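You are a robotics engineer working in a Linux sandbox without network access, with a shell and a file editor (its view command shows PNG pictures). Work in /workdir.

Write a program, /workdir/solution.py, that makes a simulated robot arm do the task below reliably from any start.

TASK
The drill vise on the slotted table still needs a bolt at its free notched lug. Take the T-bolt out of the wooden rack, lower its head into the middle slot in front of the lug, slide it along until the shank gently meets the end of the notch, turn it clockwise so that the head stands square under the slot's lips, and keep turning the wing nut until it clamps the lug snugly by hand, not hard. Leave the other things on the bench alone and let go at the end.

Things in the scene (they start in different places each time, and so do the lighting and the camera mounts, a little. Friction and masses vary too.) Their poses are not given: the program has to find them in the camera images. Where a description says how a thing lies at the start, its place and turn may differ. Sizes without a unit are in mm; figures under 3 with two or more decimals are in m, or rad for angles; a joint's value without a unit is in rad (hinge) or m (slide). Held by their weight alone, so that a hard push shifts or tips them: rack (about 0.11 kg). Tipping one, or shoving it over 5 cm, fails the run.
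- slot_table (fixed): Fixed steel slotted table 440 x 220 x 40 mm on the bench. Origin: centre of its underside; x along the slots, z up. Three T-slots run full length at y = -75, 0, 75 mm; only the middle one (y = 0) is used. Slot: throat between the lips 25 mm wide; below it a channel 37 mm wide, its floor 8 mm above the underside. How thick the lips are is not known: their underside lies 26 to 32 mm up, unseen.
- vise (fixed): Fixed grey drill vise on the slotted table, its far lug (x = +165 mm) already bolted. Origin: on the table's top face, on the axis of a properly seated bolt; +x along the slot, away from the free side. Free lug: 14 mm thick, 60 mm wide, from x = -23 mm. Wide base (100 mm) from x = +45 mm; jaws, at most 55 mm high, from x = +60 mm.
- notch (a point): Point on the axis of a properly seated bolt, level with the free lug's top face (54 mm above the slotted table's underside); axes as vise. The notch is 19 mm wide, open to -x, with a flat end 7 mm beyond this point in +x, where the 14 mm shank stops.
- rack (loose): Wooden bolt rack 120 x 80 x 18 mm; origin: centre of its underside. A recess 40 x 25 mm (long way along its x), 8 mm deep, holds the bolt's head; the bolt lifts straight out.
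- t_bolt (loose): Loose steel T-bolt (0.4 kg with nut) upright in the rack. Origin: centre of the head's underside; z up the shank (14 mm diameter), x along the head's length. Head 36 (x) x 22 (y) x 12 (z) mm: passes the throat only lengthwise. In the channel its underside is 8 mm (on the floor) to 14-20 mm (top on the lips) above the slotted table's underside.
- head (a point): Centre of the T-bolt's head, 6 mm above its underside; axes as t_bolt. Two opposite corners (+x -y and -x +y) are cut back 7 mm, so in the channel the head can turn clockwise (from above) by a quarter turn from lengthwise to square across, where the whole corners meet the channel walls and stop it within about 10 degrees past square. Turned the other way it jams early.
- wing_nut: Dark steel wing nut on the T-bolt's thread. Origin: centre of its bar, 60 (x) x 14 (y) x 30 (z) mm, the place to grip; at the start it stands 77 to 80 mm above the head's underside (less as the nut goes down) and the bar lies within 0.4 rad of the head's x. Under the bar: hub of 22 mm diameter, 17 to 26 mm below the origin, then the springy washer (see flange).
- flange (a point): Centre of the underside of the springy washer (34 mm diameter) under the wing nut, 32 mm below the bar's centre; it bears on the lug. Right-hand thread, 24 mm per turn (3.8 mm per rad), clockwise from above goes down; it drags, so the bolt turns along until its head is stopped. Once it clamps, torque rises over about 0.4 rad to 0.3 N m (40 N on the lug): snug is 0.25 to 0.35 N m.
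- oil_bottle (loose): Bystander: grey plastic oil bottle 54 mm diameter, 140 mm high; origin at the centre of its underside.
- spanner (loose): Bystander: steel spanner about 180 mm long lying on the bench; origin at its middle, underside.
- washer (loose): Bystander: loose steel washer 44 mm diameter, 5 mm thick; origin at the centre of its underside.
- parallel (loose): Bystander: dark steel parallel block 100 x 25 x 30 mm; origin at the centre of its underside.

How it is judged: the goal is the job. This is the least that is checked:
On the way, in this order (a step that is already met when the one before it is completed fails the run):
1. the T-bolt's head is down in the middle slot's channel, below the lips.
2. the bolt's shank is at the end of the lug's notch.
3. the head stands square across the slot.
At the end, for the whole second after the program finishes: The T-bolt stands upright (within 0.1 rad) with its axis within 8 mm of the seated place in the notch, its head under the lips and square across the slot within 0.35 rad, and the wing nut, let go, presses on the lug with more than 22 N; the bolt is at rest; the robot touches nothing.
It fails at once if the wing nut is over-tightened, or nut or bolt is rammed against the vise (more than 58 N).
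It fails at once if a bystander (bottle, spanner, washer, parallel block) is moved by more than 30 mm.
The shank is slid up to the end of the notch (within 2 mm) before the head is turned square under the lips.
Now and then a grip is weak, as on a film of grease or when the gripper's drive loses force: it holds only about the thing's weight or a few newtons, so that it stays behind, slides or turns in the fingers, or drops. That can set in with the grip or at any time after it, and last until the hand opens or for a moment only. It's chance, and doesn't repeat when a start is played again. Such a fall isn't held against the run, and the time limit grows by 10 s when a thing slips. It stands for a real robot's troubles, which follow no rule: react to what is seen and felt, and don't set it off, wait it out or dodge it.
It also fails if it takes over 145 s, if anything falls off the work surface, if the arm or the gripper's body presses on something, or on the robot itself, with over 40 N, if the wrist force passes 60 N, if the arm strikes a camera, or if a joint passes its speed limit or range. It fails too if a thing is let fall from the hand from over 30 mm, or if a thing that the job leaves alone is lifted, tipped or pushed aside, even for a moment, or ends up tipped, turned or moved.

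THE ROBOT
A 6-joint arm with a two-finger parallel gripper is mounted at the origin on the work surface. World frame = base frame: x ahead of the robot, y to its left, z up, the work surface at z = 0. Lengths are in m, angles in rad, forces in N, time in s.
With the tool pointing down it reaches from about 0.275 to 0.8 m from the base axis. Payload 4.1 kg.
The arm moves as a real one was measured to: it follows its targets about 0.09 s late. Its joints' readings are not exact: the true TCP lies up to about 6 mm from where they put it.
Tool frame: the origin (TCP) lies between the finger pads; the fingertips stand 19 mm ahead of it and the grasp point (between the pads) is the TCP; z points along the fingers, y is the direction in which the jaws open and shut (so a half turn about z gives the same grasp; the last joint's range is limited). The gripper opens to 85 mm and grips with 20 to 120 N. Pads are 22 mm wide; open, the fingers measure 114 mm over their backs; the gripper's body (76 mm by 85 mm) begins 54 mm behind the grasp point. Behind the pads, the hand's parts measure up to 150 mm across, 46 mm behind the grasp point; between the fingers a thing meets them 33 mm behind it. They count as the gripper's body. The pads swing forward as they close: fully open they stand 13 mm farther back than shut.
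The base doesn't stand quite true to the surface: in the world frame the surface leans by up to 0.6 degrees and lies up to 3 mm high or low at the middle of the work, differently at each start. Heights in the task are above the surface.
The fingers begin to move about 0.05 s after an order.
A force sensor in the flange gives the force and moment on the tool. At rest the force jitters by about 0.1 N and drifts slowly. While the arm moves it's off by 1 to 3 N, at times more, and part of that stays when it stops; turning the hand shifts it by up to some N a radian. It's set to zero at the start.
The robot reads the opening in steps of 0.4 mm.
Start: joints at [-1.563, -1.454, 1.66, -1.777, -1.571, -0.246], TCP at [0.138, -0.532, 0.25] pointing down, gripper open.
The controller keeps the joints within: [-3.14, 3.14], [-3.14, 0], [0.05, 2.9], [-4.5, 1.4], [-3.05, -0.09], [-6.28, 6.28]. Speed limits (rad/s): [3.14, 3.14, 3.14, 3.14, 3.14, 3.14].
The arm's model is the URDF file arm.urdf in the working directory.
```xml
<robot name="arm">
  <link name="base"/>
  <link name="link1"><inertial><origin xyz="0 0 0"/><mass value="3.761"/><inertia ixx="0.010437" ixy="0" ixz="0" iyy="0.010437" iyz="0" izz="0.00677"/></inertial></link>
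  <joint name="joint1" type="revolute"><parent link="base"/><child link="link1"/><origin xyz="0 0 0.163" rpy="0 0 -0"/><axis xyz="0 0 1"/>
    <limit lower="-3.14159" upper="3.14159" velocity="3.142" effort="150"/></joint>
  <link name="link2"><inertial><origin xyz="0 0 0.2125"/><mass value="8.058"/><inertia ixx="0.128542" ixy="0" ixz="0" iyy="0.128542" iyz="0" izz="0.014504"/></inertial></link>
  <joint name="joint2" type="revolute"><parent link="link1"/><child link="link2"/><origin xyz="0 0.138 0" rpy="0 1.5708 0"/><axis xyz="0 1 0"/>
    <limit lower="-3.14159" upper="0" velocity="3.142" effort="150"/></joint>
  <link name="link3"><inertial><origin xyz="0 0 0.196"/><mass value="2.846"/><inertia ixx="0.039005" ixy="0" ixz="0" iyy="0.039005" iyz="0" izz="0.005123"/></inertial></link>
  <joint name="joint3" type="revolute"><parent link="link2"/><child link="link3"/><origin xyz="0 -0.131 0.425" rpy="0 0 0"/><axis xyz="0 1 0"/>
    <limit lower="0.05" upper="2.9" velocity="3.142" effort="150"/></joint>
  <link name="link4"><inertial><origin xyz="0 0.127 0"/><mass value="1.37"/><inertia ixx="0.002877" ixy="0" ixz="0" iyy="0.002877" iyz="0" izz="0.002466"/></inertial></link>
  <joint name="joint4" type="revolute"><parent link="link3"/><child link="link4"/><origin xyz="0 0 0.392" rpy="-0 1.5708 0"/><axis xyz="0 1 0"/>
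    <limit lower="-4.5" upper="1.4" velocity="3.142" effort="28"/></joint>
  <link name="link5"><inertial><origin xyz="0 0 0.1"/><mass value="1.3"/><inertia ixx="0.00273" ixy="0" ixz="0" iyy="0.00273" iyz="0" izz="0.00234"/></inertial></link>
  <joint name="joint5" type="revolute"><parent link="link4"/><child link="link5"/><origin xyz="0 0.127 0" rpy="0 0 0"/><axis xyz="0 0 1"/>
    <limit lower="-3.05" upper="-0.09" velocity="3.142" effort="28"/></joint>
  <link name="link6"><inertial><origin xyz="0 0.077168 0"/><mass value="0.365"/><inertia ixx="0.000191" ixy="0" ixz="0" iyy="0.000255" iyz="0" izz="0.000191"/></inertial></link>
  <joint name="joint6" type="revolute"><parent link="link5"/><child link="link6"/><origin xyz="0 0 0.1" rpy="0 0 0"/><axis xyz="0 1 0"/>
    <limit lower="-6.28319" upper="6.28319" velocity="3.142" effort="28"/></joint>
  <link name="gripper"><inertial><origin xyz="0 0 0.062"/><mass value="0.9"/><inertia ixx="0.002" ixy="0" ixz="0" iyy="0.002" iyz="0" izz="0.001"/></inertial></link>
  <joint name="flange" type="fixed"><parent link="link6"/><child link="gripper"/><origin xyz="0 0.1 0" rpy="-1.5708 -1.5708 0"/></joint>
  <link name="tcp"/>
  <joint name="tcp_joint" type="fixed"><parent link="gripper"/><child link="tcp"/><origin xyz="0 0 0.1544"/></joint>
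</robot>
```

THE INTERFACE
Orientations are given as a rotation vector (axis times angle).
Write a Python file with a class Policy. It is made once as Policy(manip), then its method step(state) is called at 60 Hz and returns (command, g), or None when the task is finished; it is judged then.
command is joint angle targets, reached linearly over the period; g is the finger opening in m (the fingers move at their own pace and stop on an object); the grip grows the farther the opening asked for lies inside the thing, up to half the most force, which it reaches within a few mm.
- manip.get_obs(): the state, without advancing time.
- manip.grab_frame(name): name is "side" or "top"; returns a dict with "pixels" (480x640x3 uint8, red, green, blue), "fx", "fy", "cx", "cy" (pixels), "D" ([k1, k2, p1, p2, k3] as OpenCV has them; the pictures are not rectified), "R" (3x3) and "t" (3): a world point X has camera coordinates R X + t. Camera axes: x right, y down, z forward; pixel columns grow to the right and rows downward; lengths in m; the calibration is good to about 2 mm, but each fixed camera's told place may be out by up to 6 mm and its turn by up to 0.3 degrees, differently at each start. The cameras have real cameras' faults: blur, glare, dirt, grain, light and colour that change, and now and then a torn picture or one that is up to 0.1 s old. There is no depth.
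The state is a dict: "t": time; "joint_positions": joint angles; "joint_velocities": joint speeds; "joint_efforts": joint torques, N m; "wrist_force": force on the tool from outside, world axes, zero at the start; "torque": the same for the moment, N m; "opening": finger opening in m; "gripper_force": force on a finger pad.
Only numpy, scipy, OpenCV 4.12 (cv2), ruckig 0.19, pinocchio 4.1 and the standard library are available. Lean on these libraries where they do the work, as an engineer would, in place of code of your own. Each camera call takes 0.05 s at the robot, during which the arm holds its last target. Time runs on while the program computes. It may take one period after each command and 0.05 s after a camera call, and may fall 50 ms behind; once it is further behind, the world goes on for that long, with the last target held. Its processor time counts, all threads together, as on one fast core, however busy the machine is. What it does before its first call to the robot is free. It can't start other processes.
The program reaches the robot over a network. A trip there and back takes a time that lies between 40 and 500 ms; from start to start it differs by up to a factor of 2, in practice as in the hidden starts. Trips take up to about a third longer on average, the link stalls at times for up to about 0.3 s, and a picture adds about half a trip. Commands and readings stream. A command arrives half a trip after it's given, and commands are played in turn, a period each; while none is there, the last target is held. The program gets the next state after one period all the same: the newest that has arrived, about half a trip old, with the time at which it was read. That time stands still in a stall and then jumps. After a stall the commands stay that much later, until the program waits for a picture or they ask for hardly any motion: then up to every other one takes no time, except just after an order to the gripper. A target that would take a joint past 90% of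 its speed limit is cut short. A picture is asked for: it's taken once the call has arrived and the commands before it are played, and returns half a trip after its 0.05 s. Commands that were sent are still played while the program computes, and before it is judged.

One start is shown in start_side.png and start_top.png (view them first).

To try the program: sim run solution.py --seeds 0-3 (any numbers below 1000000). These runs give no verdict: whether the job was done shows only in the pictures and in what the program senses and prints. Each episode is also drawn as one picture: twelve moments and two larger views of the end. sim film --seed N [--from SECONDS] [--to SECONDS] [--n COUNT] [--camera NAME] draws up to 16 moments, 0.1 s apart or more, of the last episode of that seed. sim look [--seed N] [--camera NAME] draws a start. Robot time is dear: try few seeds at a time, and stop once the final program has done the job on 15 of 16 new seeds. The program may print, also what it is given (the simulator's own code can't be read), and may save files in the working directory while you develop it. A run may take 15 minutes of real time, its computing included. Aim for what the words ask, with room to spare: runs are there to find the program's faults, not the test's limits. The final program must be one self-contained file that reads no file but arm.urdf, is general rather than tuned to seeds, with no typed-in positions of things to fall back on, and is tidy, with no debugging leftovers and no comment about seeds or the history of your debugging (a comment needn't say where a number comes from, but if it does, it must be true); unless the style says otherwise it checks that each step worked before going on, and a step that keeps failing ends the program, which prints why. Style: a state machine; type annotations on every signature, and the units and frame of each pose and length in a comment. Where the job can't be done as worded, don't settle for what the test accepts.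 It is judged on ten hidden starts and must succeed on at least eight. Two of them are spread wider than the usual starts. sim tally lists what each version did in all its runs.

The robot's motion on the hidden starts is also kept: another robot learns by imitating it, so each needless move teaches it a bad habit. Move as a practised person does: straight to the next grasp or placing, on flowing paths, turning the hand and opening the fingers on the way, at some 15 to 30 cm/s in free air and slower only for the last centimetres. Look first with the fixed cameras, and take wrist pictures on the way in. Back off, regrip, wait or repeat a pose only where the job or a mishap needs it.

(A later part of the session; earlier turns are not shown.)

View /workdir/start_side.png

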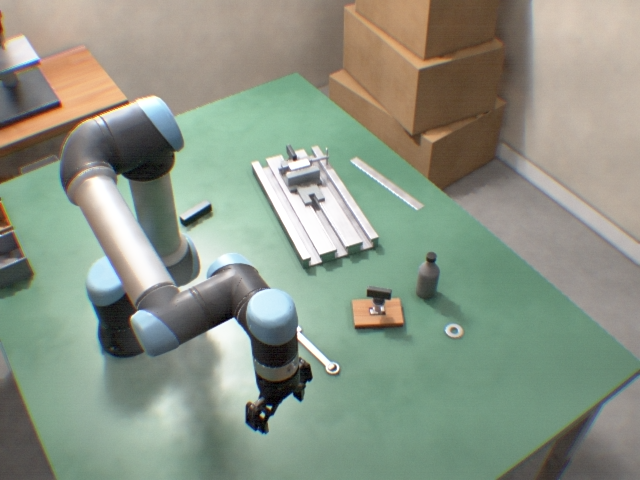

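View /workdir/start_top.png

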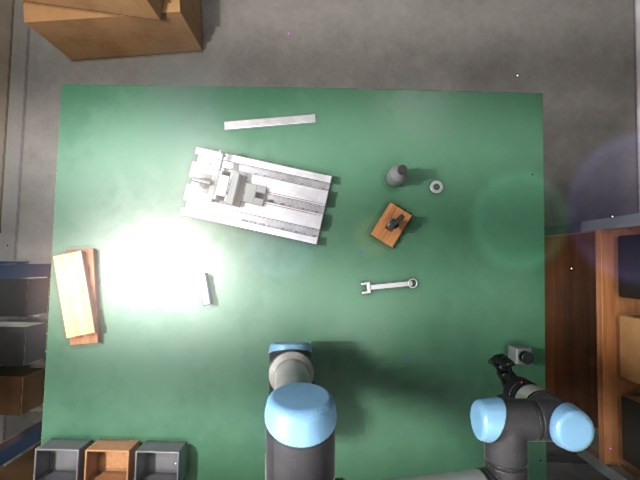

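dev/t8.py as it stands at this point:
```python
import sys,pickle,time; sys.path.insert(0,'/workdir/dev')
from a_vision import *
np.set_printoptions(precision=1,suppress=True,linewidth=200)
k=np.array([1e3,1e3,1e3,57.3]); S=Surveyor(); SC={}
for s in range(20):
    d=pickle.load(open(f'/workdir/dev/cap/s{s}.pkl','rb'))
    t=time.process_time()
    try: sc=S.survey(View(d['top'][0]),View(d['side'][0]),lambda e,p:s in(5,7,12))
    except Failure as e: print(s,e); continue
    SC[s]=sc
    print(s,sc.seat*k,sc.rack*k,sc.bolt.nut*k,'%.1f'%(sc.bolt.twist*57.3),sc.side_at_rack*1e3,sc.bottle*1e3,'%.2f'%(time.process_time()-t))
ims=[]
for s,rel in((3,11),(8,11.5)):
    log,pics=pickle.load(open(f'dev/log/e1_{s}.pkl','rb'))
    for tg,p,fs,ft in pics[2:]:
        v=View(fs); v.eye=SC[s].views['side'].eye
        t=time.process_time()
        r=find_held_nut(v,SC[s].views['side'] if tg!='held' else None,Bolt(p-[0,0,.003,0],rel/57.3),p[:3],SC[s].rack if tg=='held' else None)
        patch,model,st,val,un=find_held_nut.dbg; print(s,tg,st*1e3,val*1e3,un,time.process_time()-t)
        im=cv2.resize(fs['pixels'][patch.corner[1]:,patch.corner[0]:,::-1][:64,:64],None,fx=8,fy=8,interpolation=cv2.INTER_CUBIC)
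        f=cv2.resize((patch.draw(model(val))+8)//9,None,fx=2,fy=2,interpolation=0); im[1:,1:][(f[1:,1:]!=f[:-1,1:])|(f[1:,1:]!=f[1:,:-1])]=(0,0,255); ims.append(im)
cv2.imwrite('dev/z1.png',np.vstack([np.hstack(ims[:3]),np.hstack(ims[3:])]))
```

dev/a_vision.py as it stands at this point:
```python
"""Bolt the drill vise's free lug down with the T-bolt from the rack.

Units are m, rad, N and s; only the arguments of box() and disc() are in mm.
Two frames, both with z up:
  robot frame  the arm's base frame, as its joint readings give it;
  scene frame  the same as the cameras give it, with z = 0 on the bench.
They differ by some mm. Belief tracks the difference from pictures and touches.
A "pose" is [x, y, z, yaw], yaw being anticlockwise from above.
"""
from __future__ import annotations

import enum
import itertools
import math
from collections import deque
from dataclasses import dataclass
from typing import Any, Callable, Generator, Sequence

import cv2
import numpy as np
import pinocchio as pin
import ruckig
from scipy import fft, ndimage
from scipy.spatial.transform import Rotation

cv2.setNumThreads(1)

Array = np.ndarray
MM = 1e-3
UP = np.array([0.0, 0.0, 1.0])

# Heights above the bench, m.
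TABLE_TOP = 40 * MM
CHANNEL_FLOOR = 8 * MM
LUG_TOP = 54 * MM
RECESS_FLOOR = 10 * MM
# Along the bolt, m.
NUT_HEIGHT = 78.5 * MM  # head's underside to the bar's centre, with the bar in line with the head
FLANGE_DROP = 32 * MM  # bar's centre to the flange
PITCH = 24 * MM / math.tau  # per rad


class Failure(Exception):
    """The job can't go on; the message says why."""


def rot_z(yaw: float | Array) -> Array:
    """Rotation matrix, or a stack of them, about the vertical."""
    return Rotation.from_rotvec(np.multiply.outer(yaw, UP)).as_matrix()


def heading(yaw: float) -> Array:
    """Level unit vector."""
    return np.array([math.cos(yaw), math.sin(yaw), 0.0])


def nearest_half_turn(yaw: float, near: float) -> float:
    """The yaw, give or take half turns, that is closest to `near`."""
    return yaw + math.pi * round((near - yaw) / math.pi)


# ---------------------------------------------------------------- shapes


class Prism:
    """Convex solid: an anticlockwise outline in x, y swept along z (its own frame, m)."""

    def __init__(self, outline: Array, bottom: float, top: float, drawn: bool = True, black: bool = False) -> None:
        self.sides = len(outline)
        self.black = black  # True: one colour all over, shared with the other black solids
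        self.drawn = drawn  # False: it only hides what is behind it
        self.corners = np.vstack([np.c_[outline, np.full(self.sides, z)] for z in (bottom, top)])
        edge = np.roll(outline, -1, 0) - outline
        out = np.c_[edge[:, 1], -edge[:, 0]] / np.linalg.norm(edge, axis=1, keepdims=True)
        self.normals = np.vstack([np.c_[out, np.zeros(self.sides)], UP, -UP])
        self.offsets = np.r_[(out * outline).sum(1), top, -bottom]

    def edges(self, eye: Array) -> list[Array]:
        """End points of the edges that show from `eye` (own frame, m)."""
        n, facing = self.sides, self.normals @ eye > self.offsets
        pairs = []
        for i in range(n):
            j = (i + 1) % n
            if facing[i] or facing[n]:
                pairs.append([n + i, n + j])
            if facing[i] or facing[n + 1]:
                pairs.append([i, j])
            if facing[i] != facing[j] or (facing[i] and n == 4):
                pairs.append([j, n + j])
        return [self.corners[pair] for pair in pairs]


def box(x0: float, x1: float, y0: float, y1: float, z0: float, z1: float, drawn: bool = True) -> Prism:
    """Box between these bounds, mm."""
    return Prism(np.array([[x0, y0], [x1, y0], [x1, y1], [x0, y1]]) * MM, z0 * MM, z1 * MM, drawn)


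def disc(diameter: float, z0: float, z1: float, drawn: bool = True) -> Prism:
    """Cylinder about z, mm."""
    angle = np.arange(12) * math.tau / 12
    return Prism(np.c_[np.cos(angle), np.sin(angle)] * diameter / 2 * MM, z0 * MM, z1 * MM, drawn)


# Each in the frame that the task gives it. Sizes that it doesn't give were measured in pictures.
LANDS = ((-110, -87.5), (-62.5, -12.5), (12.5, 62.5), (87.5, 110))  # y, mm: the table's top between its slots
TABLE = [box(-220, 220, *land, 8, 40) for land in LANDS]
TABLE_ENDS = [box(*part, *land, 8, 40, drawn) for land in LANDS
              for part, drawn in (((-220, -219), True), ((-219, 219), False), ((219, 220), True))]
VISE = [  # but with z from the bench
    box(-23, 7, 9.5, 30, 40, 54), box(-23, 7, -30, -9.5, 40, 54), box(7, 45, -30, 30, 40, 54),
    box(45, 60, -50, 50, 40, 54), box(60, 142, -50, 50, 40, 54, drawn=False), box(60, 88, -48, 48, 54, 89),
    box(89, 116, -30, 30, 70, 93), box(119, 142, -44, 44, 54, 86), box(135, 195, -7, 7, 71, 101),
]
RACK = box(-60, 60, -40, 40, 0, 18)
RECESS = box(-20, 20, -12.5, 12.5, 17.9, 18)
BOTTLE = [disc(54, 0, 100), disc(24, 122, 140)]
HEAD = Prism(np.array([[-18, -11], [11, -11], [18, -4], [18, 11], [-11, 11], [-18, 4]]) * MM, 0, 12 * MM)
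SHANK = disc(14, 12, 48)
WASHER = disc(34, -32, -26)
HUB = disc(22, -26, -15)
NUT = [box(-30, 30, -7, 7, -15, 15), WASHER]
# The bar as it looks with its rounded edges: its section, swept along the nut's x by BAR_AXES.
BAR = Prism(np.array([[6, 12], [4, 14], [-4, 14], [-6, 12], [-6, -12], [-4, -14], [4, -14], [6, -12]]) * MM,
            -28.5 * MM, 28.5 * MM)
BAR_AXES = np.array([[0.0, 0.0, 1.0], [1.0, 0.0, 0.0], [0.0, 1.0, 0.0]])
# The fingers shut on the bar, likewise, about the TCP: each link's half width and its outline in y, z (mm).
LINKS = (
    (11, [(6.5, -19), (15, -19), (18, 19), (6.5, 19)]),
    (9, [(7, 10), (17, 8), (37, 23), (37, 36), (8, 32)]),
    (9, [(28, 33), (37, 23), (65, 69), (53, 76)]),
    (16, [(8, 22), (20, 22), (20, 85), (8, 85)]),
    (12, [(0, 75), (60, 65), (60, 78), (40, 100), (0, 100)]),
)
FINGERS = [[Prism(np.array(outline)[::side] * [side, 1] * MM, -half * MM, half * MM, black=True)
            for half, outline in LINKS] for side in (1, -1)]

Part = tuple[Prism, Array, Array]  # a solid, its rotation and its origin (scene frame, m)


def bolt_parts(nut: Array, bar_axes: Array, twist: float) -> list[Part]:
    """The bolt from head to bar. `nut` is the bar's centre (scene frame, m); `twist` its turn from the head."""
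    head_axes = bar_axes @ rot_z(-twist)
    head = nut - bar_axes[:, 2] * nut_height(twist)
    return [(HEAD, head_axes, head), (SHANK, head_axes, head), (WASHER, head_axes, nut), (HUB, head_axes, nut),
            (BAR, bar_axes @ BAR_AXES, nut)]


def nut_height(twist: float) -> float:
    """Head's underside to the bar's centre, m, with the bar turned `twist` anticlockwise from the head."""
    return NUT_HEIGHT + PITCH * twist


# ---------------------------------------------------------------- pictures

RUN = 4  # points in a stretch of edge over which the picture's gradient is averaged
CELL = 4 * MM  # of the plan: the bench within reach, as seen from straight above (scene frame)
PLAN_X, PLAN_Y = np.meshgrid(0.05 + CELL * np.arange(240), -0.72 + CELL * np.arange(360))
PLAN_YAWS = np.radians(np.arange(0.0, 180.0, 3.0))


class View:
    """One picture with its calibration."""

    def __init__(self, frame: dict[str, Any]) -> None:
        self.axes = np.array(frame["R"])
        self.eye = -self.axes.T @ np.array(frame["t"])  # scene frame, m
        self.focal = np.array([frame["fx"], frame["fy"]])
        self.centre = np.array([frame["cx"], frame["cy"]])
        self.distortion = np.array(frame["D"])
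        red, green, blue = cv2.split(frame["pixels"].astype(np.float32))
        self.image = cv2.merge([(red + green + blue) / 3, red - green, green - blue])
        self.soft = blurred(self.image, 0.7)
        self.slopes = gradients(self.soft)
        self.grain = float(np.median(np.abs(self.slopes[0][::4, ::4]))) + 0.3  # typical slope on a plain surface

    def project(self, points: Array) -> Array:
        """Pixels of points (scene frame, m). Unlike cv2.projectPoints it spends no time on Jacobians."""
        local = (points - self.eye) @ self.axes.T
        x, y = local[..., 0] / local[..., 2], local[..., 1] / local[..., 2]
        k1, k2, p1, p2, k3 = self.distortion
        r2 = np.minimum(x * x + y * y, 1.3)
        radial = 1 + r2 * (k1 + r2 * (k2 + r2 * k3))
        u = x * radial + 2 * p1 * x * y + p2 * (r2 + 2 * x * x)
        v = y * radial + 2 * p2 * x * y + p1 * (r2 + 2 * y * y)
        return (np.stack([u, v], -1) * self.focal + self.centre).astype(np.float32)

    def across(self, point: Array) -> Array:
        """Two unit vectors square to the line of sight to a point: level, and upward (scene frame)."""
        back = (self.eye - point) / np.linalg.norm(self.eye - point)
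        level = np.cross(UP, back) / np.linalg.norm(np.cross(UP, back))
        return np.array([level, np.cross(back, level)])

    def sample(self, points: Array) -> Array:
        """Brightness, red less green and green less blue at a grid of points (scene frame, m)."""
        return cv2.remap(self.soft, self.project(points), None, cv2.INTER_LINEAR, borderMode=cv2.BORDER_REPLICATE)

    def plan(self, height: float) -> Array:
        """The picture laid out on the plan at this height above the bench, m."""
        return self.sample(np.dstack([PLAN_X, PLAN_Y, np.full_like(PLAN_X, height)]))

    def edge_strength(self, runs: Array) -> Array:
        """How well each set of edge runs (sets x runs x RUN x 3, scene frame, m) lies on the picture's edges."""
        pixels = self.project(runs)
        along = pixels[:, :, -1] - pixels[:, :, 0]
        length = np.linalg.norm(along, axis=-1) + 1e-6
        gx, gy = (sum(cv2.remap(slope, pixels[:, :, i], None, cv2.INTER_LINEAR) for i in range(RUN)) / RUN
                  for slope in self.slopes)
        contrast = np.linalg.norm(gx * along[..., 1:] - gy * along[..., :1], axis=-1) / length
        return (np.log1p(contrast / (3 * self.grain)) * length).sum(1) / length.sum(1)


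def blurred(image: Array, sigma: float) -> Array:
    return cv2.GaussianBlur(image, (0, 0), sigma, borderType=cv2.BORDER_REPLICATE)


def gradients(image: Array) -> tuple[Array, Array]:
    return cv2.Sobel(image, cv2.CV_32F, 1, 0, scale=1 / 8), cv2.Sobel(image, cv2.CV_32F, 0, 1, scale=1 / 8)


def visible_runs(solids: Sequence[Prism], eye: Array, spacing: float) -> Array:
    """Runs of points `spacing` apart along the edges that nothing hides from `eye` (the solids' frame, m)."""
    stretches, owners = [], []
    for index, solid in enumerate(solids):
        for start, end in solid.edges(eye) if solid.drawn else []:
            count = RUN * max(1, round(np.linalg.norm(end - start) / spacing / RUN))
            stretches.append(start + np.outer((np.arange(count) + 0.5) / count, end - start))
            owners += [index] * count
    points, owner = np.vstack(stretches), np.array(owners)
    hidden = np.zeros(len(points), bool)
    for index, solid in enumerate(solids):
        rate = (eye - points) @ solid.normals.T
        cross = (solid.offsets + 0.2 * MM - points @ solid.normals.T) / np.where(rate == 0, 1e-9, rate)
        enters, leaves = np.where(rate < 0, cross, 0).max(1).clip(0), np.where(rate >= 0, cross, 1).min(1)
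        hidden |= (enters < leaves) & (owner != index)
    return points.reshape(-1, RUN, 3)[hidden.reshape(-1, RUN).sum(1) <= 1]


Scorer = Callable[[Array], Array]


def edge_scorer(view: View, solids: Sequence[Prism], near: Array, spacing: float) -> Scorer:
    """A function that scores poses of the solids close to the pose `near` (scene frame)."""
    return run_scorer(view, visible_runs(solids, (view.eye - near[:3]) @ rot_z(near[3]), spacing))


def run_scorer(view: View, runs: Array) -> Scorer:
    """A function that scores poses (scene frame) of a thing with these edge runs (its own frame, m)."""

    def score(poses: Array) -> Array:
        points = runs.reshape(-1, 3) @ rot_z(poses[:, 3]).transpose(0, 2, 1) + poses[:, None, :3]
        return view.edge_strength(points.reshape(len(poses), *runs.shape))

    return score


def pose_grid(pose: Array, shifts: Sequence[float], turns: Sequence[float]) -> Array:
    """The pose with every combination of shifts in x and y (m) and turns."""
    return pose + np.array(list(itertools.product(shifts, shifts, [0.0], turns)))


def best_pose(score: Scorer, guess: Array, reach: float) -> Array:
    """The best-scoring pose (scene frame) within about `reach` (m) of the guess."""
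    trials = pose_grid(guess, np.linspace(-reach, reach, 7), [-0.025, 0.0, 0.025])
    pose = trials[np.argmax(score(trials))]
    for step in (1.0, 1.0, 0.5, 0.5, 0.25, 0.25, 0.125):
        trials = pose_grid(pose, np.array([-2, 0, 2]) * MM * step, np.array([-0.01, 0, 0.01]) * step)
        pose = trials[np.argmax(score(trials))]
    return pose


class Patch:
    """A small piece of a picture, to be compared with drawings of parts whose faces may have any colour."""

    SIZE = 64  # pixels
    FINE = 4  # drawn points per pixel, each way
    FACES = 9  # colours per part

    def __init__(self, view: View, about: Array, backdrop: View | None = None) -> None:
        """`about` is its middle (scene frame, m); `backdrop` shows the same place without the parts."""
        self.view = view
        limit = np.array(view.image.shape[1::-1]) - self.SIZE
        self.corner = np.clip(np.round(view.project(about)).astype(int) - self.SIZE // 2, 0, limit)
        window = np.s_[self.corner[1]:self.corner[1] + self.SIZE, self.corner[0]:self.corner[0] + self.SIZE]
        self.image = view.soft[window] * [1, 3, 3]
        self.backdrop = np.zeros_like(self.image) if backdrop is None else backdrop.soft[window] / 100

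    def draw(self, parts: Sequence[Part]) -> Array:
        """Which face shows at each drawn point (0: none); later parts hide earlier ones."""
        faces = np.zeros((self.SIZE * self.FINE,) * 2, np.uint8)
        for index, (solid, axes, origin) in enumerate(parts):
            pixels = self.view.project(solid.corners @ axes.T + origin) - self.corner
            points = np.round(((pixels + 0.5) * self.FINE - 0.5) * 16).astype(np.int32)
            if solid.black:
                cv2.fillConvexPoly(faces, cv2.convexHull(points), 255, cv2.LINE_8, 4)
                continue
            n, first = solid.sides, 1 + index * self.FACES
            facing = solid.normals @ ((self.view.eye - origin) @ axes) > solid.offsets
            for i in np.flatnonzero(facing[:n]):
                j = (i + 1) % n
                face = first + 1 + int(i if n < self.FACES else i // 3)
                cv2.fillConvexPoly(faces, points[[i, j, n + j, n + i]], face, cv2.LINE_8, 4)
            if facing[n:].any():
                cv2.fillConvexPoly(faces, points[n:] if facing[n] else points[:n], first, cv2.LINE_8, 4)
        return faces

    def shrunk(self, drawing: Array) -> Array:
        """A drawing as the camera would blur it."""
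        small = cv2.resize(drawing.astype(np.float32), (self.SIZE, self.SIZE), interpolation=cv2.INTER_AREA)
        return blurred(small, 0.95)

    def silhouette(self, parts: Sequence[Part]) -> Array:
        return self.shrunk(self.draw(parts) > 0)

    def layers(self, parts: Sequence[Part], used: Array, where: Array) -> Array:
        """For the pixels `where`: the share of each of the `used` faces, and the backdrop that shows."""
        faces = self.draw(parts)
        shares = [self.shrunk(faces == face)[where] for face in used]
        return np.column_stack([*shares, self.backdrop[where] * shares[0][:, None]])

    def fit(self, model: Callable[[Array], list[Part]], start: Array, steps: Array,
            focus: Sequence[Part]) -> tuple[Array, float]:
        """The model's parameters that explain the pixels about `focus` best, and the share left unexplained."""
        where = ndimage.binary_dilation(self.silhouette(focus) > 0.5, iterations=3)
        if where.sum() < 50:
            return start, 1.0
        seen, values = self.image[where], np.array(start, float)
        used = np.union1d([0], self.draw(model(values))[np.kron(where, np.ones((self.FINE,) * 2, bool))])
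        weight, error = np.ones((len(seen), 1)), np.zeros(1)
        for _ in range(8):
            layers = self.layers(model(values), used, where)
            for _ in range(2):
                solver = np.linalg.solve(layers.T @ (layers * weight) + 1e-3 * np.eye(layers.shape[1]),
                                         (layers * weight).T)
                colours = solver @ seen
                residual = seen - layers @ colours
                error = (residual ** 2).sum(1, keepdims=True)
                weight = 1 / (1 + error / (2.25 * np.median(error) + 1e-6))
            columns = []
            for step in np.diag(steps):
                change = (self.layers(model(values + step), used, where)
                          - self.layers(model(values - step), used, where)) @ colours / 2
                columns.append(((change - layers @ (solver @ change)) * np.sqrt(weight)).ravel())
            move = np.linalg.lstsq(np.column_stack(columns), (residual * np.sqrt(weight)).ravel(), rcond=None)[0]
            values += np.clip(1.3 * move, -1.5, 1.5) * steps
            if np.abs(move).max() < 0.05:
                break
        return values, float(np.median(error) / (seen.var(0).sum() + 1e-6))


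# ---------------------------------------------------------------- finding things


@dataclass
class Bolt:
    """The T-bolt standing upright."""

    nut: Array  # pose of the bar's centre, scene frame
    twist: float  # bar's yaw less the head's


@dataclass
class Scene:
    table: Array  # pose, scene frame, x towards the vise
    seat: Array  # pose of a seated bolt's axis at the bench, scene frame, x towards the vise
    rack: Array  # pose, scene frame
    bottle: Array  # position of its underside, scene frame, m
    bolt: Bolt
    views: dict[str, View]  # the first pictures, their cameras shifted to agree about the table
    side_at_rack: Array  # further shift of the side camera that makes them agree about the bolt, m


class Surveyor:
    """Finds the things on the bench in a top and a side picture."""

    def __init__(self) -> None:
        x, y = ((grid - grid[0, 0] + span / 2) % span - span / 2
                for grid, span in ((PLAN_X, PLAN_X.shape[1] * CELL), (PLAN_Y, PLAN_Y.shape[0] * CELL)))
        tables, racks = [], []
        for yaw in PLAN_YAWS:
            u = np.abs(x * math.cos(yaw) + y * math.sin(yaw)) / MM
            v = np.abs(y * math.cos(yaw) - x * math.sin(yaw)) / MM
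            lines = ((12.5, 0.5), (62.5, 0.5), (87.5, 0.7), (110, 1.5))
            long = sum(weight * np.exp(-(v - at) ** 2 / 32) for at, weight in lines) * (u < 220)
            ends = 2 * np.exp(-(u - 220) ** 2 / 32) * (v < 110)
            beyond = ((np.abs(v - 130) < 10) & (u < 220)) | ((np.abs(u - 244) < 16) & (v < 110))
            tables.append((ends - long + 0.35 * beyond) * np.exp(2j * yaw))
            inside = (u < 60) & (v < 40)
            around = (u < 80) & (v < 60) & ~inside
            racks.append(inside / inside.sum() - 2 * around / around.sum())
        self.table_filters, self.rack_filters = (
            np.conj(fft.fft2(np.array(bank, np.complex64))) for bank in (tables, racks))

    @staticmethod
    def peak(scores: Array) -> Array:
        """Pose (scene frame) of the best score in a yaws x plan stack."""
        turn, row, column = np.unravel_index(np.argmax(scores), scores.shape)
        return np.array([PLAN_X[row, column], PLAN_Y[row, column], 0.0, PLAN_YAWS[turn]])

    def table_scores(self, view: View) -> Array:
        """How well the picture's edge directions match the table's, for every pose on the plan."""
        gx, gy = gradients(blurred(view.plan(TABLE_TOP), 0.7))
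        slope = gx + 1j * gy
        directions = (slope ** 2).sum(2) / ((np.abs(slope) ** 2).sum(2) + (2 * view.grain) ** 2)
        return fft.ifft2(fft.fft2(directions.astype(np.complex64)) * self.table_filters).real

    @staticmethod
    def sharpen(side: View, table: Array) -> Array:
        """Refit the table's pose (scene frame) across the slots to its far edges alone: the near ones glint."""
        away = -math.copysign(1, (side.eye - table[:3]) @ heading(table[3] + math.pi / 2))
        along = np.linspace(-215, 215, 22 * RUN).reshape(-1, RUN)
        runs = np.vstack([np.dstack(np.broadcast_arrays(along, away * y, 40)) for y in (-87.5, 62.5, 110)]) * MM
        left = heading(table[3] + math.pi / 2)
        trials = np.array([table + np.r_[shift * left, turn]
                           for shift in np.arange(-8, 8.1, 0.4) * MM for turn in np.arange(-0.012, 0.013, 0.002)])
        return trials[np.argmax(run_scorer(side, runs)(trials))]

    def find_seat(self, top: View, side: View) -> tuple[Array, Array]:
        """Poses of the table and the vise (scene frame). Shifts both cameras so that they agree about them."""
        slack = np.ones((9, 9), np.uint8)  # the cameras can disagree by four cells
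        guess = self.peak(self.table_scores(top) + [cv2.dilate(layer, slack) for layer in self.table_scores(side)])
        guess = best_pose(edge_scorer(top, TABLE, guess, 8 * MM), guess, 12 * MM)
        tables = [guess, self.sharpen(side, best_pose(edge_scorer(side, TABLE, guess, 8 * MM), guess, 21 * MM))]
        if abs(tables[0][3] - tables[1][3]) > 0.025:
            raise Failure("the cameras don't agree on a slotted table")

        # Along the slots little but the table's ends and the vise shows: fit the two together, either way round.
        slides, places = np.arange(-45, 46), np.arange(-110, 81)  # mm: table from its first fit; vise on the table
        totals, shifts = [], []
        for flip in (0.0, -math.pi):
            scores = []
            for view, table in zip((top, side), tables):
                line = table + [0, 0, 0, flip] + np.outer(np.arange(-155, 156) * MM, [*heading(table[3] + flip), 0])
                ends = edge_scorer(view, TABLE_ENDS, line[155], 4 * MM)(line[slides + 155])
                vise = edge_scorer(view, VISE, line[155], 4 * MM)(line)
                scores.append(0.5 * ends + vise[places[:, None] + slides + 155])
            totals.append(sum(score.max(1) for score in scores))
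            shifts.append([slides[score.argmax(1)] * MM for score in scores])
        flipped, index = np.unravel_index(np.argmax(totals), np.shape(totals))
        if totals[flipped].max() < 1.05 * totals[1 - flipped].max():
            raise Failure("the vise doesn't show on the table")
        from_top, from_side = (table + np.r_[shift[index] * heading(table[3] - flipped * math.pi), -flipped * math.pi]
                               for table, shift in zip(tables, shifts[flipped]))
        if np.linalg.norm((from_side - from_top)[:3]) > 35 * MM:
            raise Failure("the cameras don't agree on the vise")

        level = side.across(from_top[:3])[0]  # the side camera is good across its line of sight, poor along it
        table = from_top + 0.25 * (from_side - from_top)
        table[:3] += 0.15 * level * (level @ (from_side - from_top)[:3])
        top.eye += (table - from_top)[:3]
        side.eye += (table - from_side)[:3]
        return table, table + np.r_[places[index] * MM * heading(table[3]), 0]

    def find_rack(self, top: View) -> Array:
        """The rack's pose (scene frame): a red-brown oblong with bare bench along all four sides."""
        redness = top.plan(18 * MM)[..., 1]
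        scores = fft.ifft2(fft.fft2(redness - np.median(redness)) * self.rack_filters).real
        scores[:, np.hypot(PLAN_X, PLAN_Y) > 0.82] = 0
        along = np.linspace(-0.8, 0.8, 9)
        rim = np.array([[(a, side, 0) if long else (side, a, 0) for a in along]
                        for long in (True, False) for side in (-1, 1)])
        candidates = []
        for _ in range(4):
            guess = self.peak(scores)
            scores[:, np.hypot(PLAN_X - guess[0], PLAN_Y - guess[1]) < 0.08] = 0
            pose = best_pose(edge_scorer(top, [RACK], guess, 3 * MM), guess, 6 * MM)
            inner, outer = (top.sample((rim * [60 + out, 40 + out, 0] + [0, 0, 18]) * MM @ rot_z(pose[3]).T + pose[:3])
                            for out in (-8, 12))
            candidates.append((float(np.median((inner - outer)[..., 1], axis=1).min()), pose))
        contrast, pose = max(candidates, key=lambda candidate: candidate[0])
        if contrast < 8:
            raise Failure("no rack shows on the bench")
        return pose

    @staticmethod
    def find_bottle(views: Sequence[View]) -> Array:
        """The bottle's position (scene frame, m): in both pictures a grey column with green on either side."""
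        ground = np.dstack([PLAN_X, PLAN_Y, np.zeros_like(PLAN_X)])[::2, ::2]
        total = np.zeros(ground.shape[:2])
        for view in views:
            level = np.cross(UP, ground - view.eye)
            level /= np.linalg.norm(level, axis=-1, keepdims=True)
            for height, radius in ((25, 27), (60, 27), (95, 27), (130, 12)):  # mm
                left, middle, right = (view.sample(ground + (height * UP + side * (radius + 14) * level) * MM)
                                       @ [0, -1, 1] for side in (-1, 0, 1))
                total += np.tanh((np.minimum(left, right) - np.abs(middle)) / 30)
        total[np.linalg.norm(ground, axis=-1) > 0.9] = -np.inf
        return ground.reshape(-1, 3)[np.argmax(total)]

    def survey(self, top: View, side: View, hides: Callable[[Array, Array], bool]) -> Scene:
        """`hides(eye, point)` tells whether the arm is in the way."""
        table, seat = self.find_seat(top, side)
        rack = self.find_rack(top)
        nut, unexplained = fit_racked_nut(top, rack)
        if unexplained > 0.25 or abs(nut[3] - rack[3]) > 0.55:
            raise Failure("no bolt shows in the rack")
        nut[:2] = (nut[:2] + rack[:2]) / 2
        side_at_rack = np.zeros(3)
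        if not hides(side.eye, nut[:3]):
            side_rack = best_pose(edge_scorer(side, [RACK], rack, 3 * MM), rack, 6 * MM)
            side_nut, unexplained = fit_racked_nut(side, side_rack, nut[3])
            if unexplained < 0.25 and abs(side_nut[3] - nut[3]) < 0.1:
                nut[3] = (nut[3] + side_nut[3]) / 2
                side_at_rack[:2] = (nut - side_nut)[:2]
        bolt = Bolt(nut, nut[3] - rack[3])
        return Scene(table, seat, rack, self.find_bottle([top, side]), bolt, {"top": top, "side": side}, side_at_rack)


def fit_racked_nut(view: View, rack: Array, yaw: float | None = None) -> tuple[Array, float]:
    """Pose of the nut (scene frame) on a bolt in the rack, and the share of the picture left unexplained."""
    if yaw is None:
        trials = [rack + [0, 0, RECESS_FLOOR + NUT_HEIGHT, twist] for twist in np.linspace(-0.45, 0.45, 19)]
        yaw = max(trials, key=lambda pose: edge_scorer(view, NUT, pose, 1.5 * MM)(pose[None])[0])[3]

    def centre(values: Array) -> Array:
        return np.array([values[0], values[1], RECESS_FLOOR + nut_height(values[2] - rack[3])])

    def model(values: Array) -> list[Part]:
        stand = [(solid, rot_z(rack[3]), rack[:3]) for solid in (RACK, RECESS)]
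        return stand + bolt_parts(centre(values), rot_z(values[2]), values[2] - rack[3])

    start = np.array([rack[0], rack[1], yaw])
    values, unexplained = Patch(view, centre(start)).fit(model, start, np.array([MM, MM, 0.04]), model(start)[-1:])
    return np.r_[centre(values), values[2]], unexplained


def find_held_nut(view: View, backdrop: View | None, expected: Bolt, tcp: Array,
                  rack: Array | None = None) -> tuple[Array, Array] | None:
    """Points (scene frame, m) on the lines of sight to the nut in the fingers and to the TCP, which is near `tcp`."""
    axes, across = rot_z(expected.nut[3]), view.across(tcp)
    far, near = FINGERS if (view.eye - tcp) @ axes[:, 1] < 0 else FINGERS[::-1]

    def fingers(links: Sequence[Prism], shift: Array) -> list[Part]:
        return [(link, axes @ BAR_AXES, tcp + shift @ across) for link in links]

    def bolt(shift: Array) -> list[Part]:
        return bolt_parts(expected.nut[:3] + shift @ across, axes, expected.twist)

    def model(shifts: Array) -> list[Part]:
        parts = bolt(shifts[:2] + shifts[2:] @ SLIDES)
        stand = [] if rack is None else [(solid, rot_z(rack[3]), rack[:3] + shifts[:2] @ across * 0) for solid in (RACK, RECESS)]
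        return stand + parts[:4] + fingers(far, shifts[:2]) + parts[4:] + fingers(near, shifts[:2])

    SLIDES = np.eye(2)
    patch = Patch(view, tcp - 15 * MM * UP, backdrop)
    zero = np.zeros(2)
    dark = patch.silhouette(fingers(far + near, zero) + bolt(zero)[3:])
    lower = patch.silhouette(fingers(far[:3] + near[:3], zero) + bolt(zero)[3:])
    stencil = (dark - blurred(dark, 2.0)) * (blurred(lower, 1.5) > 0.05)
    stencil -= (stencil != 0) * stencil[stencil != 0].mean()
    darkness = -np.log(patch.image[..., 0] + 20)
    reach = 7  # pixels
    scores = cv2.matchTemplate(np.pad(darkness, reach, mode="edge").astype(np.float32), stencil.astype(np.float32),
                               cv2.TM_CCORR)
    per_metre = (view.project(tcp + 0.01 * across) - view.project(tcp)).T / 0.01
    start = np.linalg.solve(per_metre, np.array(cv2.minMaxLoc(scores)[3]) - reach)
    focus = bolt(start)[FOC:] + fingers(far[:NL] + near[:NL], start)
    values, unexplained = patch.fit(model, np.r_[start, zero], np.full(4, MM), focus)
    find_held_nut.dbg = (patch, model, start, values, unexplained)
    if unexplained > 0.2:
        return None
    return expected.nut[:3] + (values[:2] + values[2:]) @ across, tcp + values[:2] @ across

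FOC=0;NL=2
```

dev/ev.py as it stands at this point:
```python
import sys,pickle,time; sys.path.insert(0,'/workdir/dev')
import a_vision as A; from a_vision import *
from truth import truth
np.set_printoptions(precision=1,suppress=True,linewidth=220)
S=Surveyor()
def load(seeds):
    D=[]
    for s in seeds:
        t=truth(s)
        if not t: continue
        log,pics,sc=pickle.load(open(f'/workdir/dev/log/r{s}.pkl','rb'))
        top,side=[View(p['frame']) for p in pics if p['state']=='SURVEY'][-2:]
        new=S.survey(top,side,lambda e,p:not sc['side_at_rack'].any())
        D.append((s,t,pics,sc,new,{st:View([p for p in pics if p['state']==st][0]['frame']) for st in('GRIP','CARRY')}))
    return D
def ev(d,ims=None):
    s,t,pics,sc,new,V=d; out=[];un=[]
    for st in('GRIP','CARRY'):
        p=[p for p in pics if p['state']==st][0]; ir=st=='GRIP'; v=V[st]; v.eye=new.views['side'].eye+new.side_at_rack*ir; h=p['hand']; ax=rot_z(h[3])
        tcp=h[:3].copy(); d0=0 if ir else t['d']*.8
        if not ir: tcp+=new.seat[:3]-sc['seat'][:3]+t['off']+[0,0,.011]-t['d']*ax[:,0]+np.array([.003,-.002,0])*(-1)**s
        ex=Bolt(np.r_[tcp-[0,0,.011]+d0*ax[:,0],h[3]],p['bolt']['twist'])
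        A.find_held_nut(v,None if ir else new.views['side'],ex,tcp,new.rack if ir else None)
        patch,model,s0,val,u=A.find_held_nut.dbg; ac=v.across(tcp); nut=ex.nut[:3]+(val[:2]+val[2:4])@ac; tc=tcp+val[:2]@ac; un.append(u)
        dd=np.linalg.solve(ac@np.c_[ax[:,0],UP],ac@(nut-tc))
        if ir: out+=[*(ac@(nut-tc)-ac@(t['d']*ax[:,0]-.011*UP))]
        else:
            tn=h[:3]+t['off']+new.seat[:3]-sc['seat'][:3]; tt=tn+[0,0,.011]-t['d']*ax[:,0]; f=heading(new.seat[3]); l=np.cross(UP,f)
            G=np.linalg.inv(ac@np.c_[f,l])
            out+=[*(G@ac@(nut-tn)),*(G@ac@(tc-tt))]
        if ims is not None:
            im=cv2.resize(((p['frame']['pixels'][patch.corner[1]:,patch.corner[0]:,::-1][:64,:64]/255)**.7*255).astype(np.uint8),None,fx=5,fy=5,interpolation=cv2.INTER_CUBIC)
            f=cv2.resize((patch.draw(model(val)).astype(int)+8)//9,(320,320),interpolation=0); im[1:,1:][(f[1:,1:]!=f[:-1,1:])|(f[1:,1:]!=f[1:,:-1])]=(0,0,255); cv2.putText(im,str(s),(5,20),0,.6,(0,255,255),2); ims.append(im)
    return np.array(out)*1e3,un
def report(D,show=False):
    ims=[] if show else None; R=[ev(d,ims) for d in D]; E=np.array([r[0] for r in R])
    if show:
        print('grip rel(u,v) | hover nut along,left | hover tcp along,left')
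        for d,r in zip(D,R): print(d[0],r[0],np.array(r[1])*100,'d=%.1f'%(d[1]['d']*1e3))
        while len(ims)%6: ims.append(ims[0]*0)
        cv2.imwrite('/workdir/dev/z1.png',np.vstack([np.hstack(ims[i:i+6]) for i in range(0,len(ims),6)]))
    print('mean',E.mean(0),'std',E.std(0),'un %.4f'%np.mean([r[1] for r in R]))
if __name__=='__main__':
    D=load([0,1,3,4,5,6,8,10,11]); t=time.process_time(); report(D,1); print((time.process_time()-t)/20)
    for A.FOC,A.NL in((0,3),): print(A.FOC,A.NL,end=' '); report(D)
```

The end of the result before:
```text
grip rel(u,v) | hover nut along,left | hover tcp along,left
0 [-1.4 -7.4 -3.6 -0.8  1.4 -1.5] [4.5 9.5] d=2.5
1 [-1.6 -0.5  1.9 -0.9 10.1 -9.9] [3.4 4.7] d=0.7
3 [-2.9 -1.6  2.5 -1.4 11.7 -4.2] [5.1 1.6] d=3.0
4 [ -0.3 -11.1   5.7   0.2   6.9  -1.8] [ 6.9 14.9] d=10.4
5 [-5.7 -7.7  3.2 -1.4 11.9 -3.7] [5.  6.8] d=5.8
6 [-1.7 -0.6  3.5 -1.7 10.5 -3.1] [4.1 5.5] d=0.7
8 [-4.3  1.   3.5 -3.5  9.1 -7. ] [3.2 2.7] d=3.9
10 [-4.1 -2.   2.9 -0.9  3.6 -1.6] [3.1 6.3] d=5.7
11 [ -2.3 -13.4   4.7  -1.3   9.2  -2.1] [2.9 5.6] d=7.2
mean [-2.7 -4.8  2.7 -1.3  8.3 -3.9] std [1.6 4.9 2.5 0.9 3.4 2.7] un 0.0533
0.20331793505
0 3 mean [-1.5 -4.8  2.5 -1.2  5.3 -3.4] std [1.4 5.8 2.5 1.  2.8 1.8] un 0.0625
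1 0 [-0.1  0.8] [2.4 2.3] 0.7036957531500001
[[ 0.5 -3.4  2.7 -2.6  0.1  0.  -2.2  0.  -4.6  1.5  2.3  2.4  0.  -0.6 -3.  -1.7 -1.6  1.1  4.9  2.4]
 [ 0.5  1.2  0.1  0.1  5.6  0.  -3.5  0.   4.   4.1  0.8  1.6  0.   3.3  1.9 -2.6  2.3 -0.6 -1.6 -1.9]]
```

```bash
cd /workdir; python - <<'E'
s=open('dev/a_vision.py').read()
# --- multi-patch fit
a=s.index("    def layers(self"); b=s.index("# ---------------------------------------------------------------- finding things")
s=s[:a]+'''    def attend(self, parts: Sequence[Part]) -> None:
        """Compare only the pixels on and about these parts."""
        self.where = ndimage.binary_dilation(self.silhouette(parts) > 0.5, iterations=3)

    def explain(self, parts: Sequence[Part]) -> float:
        """Choose the faces' colours that match the picture best; returns the share of it left unexplained."""
        if self.where.sum() < 50:
            raise Failure("the bolt is out of a camera's view")
        faces, seen = self.draw(parts), self.image[self.where]
        used = np.union1d([0], faces[np.kron(self.where, np.ones((self.FINE,) * 2, bool))])
        shares = [self.shrunk(faces == face)[self.where] for face in used]
        self.layers = np.column_stack([*shares, self.backdrop[self.where] * shares[0][:, None]]).astype(float)
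        for round_ in range(3):  # glints and shadows get little weight
            weighted = (self.layers * self.weight if round_ else self.layers).T
            self.solver = np.linalg.solve(weighted @ self.layers + 1e-3 * np.eye(len(weighted)), weighted)
            colours = self.solver @ seen
            self.residual = seen - self.layers @ colours
            error = (self.residual ** 2).sum(1, keepdims=True)
            self.scale = float(np.median(error)) + 1e-6
            self.weight = 1 / (1 + error / (2.25 * self.scale))
        self.palette[used, :3], self.tint = colours[:-3], colours[-3:]
        return float(np.sqrt(error).mean() ** 2 / (seen.var(0).sum() + 1e-6))

    def render(self, parts: Sequence[Part]) -> Array:
        """The compared pixels as the parts would make them, in the colours last chosen."""
        drawn = self.shrunk(self.palette.take(self.draw(parts), axis=0))[self.where]
        return drawn[:, :3] + drawn[:, 3:] * (self.backdrop[self.where] @ self.tint)

    def linearised(self, model: Model, values: Array, steps: Array) -> Array:
        """Weighted change of the pixels for each step in the model's values; in the last column, the residual."""
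        self.explain(model(values))
        changes = [(self.render(model(values + step)) - self.render(model(values - step))) / 2
                   for step in np.diag(steps)]
        columns = [change - self.layers @ (self.solver @ change) for change in changes] + [self.residual]
        return np.column_stack([(column * np.sqrt(self.weight / self.scale)).ravel() for column in columns])


def fit_model(patches: Sequence[Patch], model: Model, start: Array, steps: Array) -> tuple[Array, float]:
    """The model's values that explain the patches best (Gauss-Newton), and the share left unexplained."""
    values = np.array(start, float)
    for _ in range(8):
        system = np.vstack([patch.linearised(model, values, steps) for patch in patches])
        move = np.linalg.lstsq(system[:, :-1], system[:, -1], rcond=None)[0]
        values += np.clip(1.3 * move, -1.5, 1.5) * steps
        if np.abs(move).max() < 0.05:
            break
    return values, float(np.mean([patch.explain(model(values)) for patch in patches]))


'''+s[b:]
s=s.replace('''backdrop.soft[window] / 100
''','''backdrop.soft[window] / 100
        self.where = np.ones((self.SIZE, self.SIZE), bool)
        self.palette = np.zeros((256, 4), np.float32)  # a face's colour, and whether the backdrop shows there
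        self.palette[0, 3] = 1
        self.layers = self.solver = self.residual = self.weight = self.tint = np.zeros(0)  # set by explain()
        self.scale = 1.0
''')
s=s.replace("Part = tuple[Prism, Array, Array]  # a solid, its rotation and its origin (scene frame, m)\n","Part = tuple[Prism, Array, Array]  # a solid, its rotation and its origin (scene frame, m)\nModel = Callable[[Array], list[Part]]  # from values to be fitted to parts, the hindmost first\n")
s=s.replace('''    values, unexplained = Patch(view, centre(start)).fit(model, start, np.array([MM, MM, 0.04]), model(start)[-1:])
''','''    patch = Patch(view, centre(start))
    patch.attend(model(start)[-1:])
    values, unexplained = fit_model([patch], model, start, np.array([MM, MM, 0.04]))
''').replace("unexplained > 0.25","unexplained > 0.3").replace("unexplained < 0.25","unexplained < 0.3")
s=s.replace('''        side.eye += (table - from_side)[:3]
''','''        side.eye += (table - from_side)[:3] + GLINT_SHIFT * np.cross(level, UP)
''').replace('''@dataclass
class Bolt:''','''GLINT_SHIFT = 3.3 * MM  # by which the glinting table looks too near to the side camera, as touches show


@dataclass
class Bolt:''')
a=s.index("    def model(shifts: Array)")
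s=s[:a]+'''    def model(shifts: Array) -> list[Part]:
        """`shifts`: of the bolt and of the fingers, each level and upward across the line of sight, m."""
        parts = bolt(shifts[:2])
        return stand + parts[:4] + fingers(far, shifts[2:]) + parts[4:] + fingers(near, shifts[2:])

    stand = [] if rack is None else [(solid, rot_z(rack[3]), rack[:3]) for solid in (RACK, RECESS)]
    patch, still = Patch(view, tcp - 15 * MM * UP, backdrop), np.zeros(2)

    # First slide a stencil of the dark fingers and nut over the picture.
    dark = patch.silhouette(fingers(far + near, still) + bolt(still)[3:])
    lower = patch.silhouette(fingers(far[:3] + near[:3], still) + bolt(still)[3:])
    stencil = (dark - blurred(dark, 2.0)) * (blurred(lower, 1.5) > 0.05)
    stencil -= (stencil != 0) * stencil[stencil != 0].mean()
    reach = 7  # pixels
    darkness = np.pad(-np.log(patch.image[..., 0] + 20), reach, mode="edge").astype(np.float32)
    best = np.array(cv2.minMaxLoc(cv2.matchTemplate(darkness, stencil, cv2.TM_CCORR))[3]) - reach
    shift = np.linalg.solve((view.project(tcp + 0.01 * across) - view.project(tcp)).T / 0.01, best)

    # The bolt may have slid down in the fingers.
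    starts = [np.r_[shift + [0, drop * MM], shift] for drop in range(4, -17, -2)]
    patch.attend([part for start in starts[::5] for part in bolt(start[:2])] + fingers(far[:2] + near[:2], shift))
    start = min(starts, key=lambda start: patch.explain(model(start)))
    patch.attend(bolt(start[:2]) + fingers(far[:3] + near[:3], shift))
    shifts, unexplained = fit_model([patch], model, start, np.full(4, MM))
    find_held_nut.dbg = (patch, model, start, shifts, unexplained)
    if unexplained > 0.35:
        return None
    return expected.nut[:3] + shifts[:2] @ across, tcp + shifts[2:] @ across
'''
open('dev/a_vision.py','w').write(s)
e=open('dev/ev.py').read()
e=e.replace("nut=ex.nut[:3]+(val[:2]+val[2:4])@ac; tc=tcp+val[:2]@ac","nut=ex.nut[:3]+val[:2]@ac; tc=tcp+val[2:]@ac").replace("((0,3),)","()")
open('dev/ev.py','w').write(e)
E
OMP_NUM_THREADS=1 python dev/ev.py; OMP_NUM_THREADS=1 python dev/t8.py 2>&1 | head -20 | cut -c1-150
```

```text
grip rel(u,v) | hover nut along,left | hover tcp along,left
0 [  1.6 -10.6  -8.9   0.2  -2.2  -0.6] [ 7.1 23. ] d=2.5
1 [-0.7  0.2 -0.2  1.5  1.6 -3.8] [11.  19.5] d=0.7
3 [-1.7 -1.1 -1.1  0.9  5.9 -4.8] [16.4  5.8] d=3.0
4 [ -0.6 -13.5   3.    1.1   0.6   0.3] [10.2 30.9] d=10.4
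5 [-3.5 -5.9  0.4 -0.2  5.8 -2.2] [ 9.7 13. ] d=5.8
6 [-1.2  0.4 -0.8  0.2  3.8 -2.5] [ 8.3 16.1] d=0.7
8 [-2.4  2.1  0.8 -1.3  2.8 -4.6] [7.1 6.5] d=3.9
10 [-2.1  0.5 -3.5  0.   0.  -2.1] [ 7.2 13.4] d=5.7
11 [ -1.3 -14.4   2.5   0.4   5.9  -2. ] [ 5.5 24.6] d=7.2
mean [-1.3 -4.7 -0.9  0.3  2.7 -2.5] std [1.3 6.2 3.4 0.8 2.8 1.6] un 0.1306
0.18014702730000004
0 [510.1 177.2   0.   74.9] [ 470.  -198.     0.    -0.3] [ 470.7 -199.1   87.3  -17.5] -17.2 [1.2 3.5 0. ] [ 674. -352.    0.] 0.64
1 [652.3  89.5   0.  103.9] [ 371.2 -258.8    0.    19.9] [ 371.9 -258.8   89.7   37.2] 17.3 [ 1.3 -0.7  0. ] [ 770. -272.    0.] 0.67
2 [538.7 172.8   0.   77.3] [ 462.5 -284.2    0.   178.9] [ 462.2 -285.5   87.1  157.1] -21.8 [2.2 5.3 0. ] [ 682. -320.    0.] 0.70
3 [469.7 120.    0.   92.4] [ 440.8 -290.2    0.    13.1] [ 439.8 -291.2   89.3   24.1] 10.9 [1.1 0.3 0. ] [ 682. -320.    0.] 0.67
4 [629.  149.6   0.   76.7] [ 535.2 -322.5    0.   166.9] [ 535.  -321.8   87.1  145.6] -21.4 [-3.8  4.3  0. ] [ 698. -344.    0.] 0.65
5 [619.1  64.2   0.   83.2] [ 369.7 -228.     0.   174.5] [ 370.  -229.2   88.7  178.2] 3.7 [0. 0. 0.] [ 690. -336.    0.] 0.68
6 [519.  187.2   0.   86.1] [ 432.7 -249.7    0.    19.4] [ 433.5 -249.7   89.9   40.1] 20.7 [4.7 0.4 0. ] [ 658. -296.    0.] 0.72
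7 [507.5 181.1   0.   81.5] [ 373.2 -242.2    0.   151.8] [ 372.7 -242.5   87.   129.2] -22.6 [0. 0. 0.] [ 250. -304.    0.] 0.66
8 [520.8  39.6   0.   98.7] [ 469.7 -426.5    0.   163.3] [ 469.8 -426.3   89.4  174.7] 11.4 [-1.5 -2.1  0. ] [ 690. -288.    0.] 0.61
9 [650.1 -17.3   0.   98.5] [ 366.5 -346.5    0.   153.7] [ 366.2 -348.6   89.   161.2] 7.5 [-2.5  3.2  0. ] [ 714. -344.    0.] 0.66
10 [621.3 149.6   0.   78.9] [ 374.  -348.7    0.   154.2] [ 374.5 -350.    89.7  171.3] 17.2 [1.3 5.1 0. ] [ 674. -336.    0.] 0.78
11 [518.7 157.8   0.   75.5] [ 430.5 -215.7    0.   173.1] [ 429.1 -215.2   87.9  164.5] -8.6 [0.5 5.7 0. ] [ 658. -344.    0.] 0.72
12 [564.3  79.5   0.   80. ] [ 382.8 -186.5    0.   169.8] [ 382.5 -186.5   88.6  171.3] 1.5 [0. 0. 0.] [ 722. -304.    0.] 0.65
13 [677.  146.    0.   82.4] [ 522.8 -309.     0.    39.1] [ 522.9 -309.6   88.6   40.7] 1.6 [-1.6  2.5  0. ] [ 722. -280.    0.] 0.72
14 [634.5   9.    0.  101.5] [ 527.2 -395.8    0.   167.1] [ 526.6 -395.4   89.3  179.2] 12.1 [ 0.7 -0.6  0. ] [ 682. -312.    0.] 0.69
15 [498.  202.7   0.   75.9] [ 456.5 -171.2    0.    26.9] [ 456.7 -171.8   88.8   31.3] 4.4 [3.6 0.7 0. ] [ 650. -296.    0.] 0.73
16 [611.  108.6   0.   85.4] [ 460.5 -331.     0.     9.4] [ 460.3 -331.2   88.     2. ] -7.4 [-0.7  1.5  0. ] [ 658. -304.    0.] 0.72
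17 [612.2  62.    0.   85.9] [ 431.2 -313.2    0.     4.5] [ 431.4 -314.6   88.1    0.2] -4.3 [2.5 3.9 0. ] [ 714. -344.    0.] 0.76
18 [593.5  29.3   0.   76.8] [ 419.2 -349.5    0.     7.7] [ 419.4 -350.7   87.8   -2.4] -10.1 [4.6 7.5 0. ] [ 682. -328.    0.] 0.82
19 [596.3 199.5   0.   76.5] [ 454.8 -245.     0.   163. ] [ 454.3 -245.3   88.7  166.5] 3.4 [4.  4.7 0. ] [ 682. -296.    0.] 0.68
```

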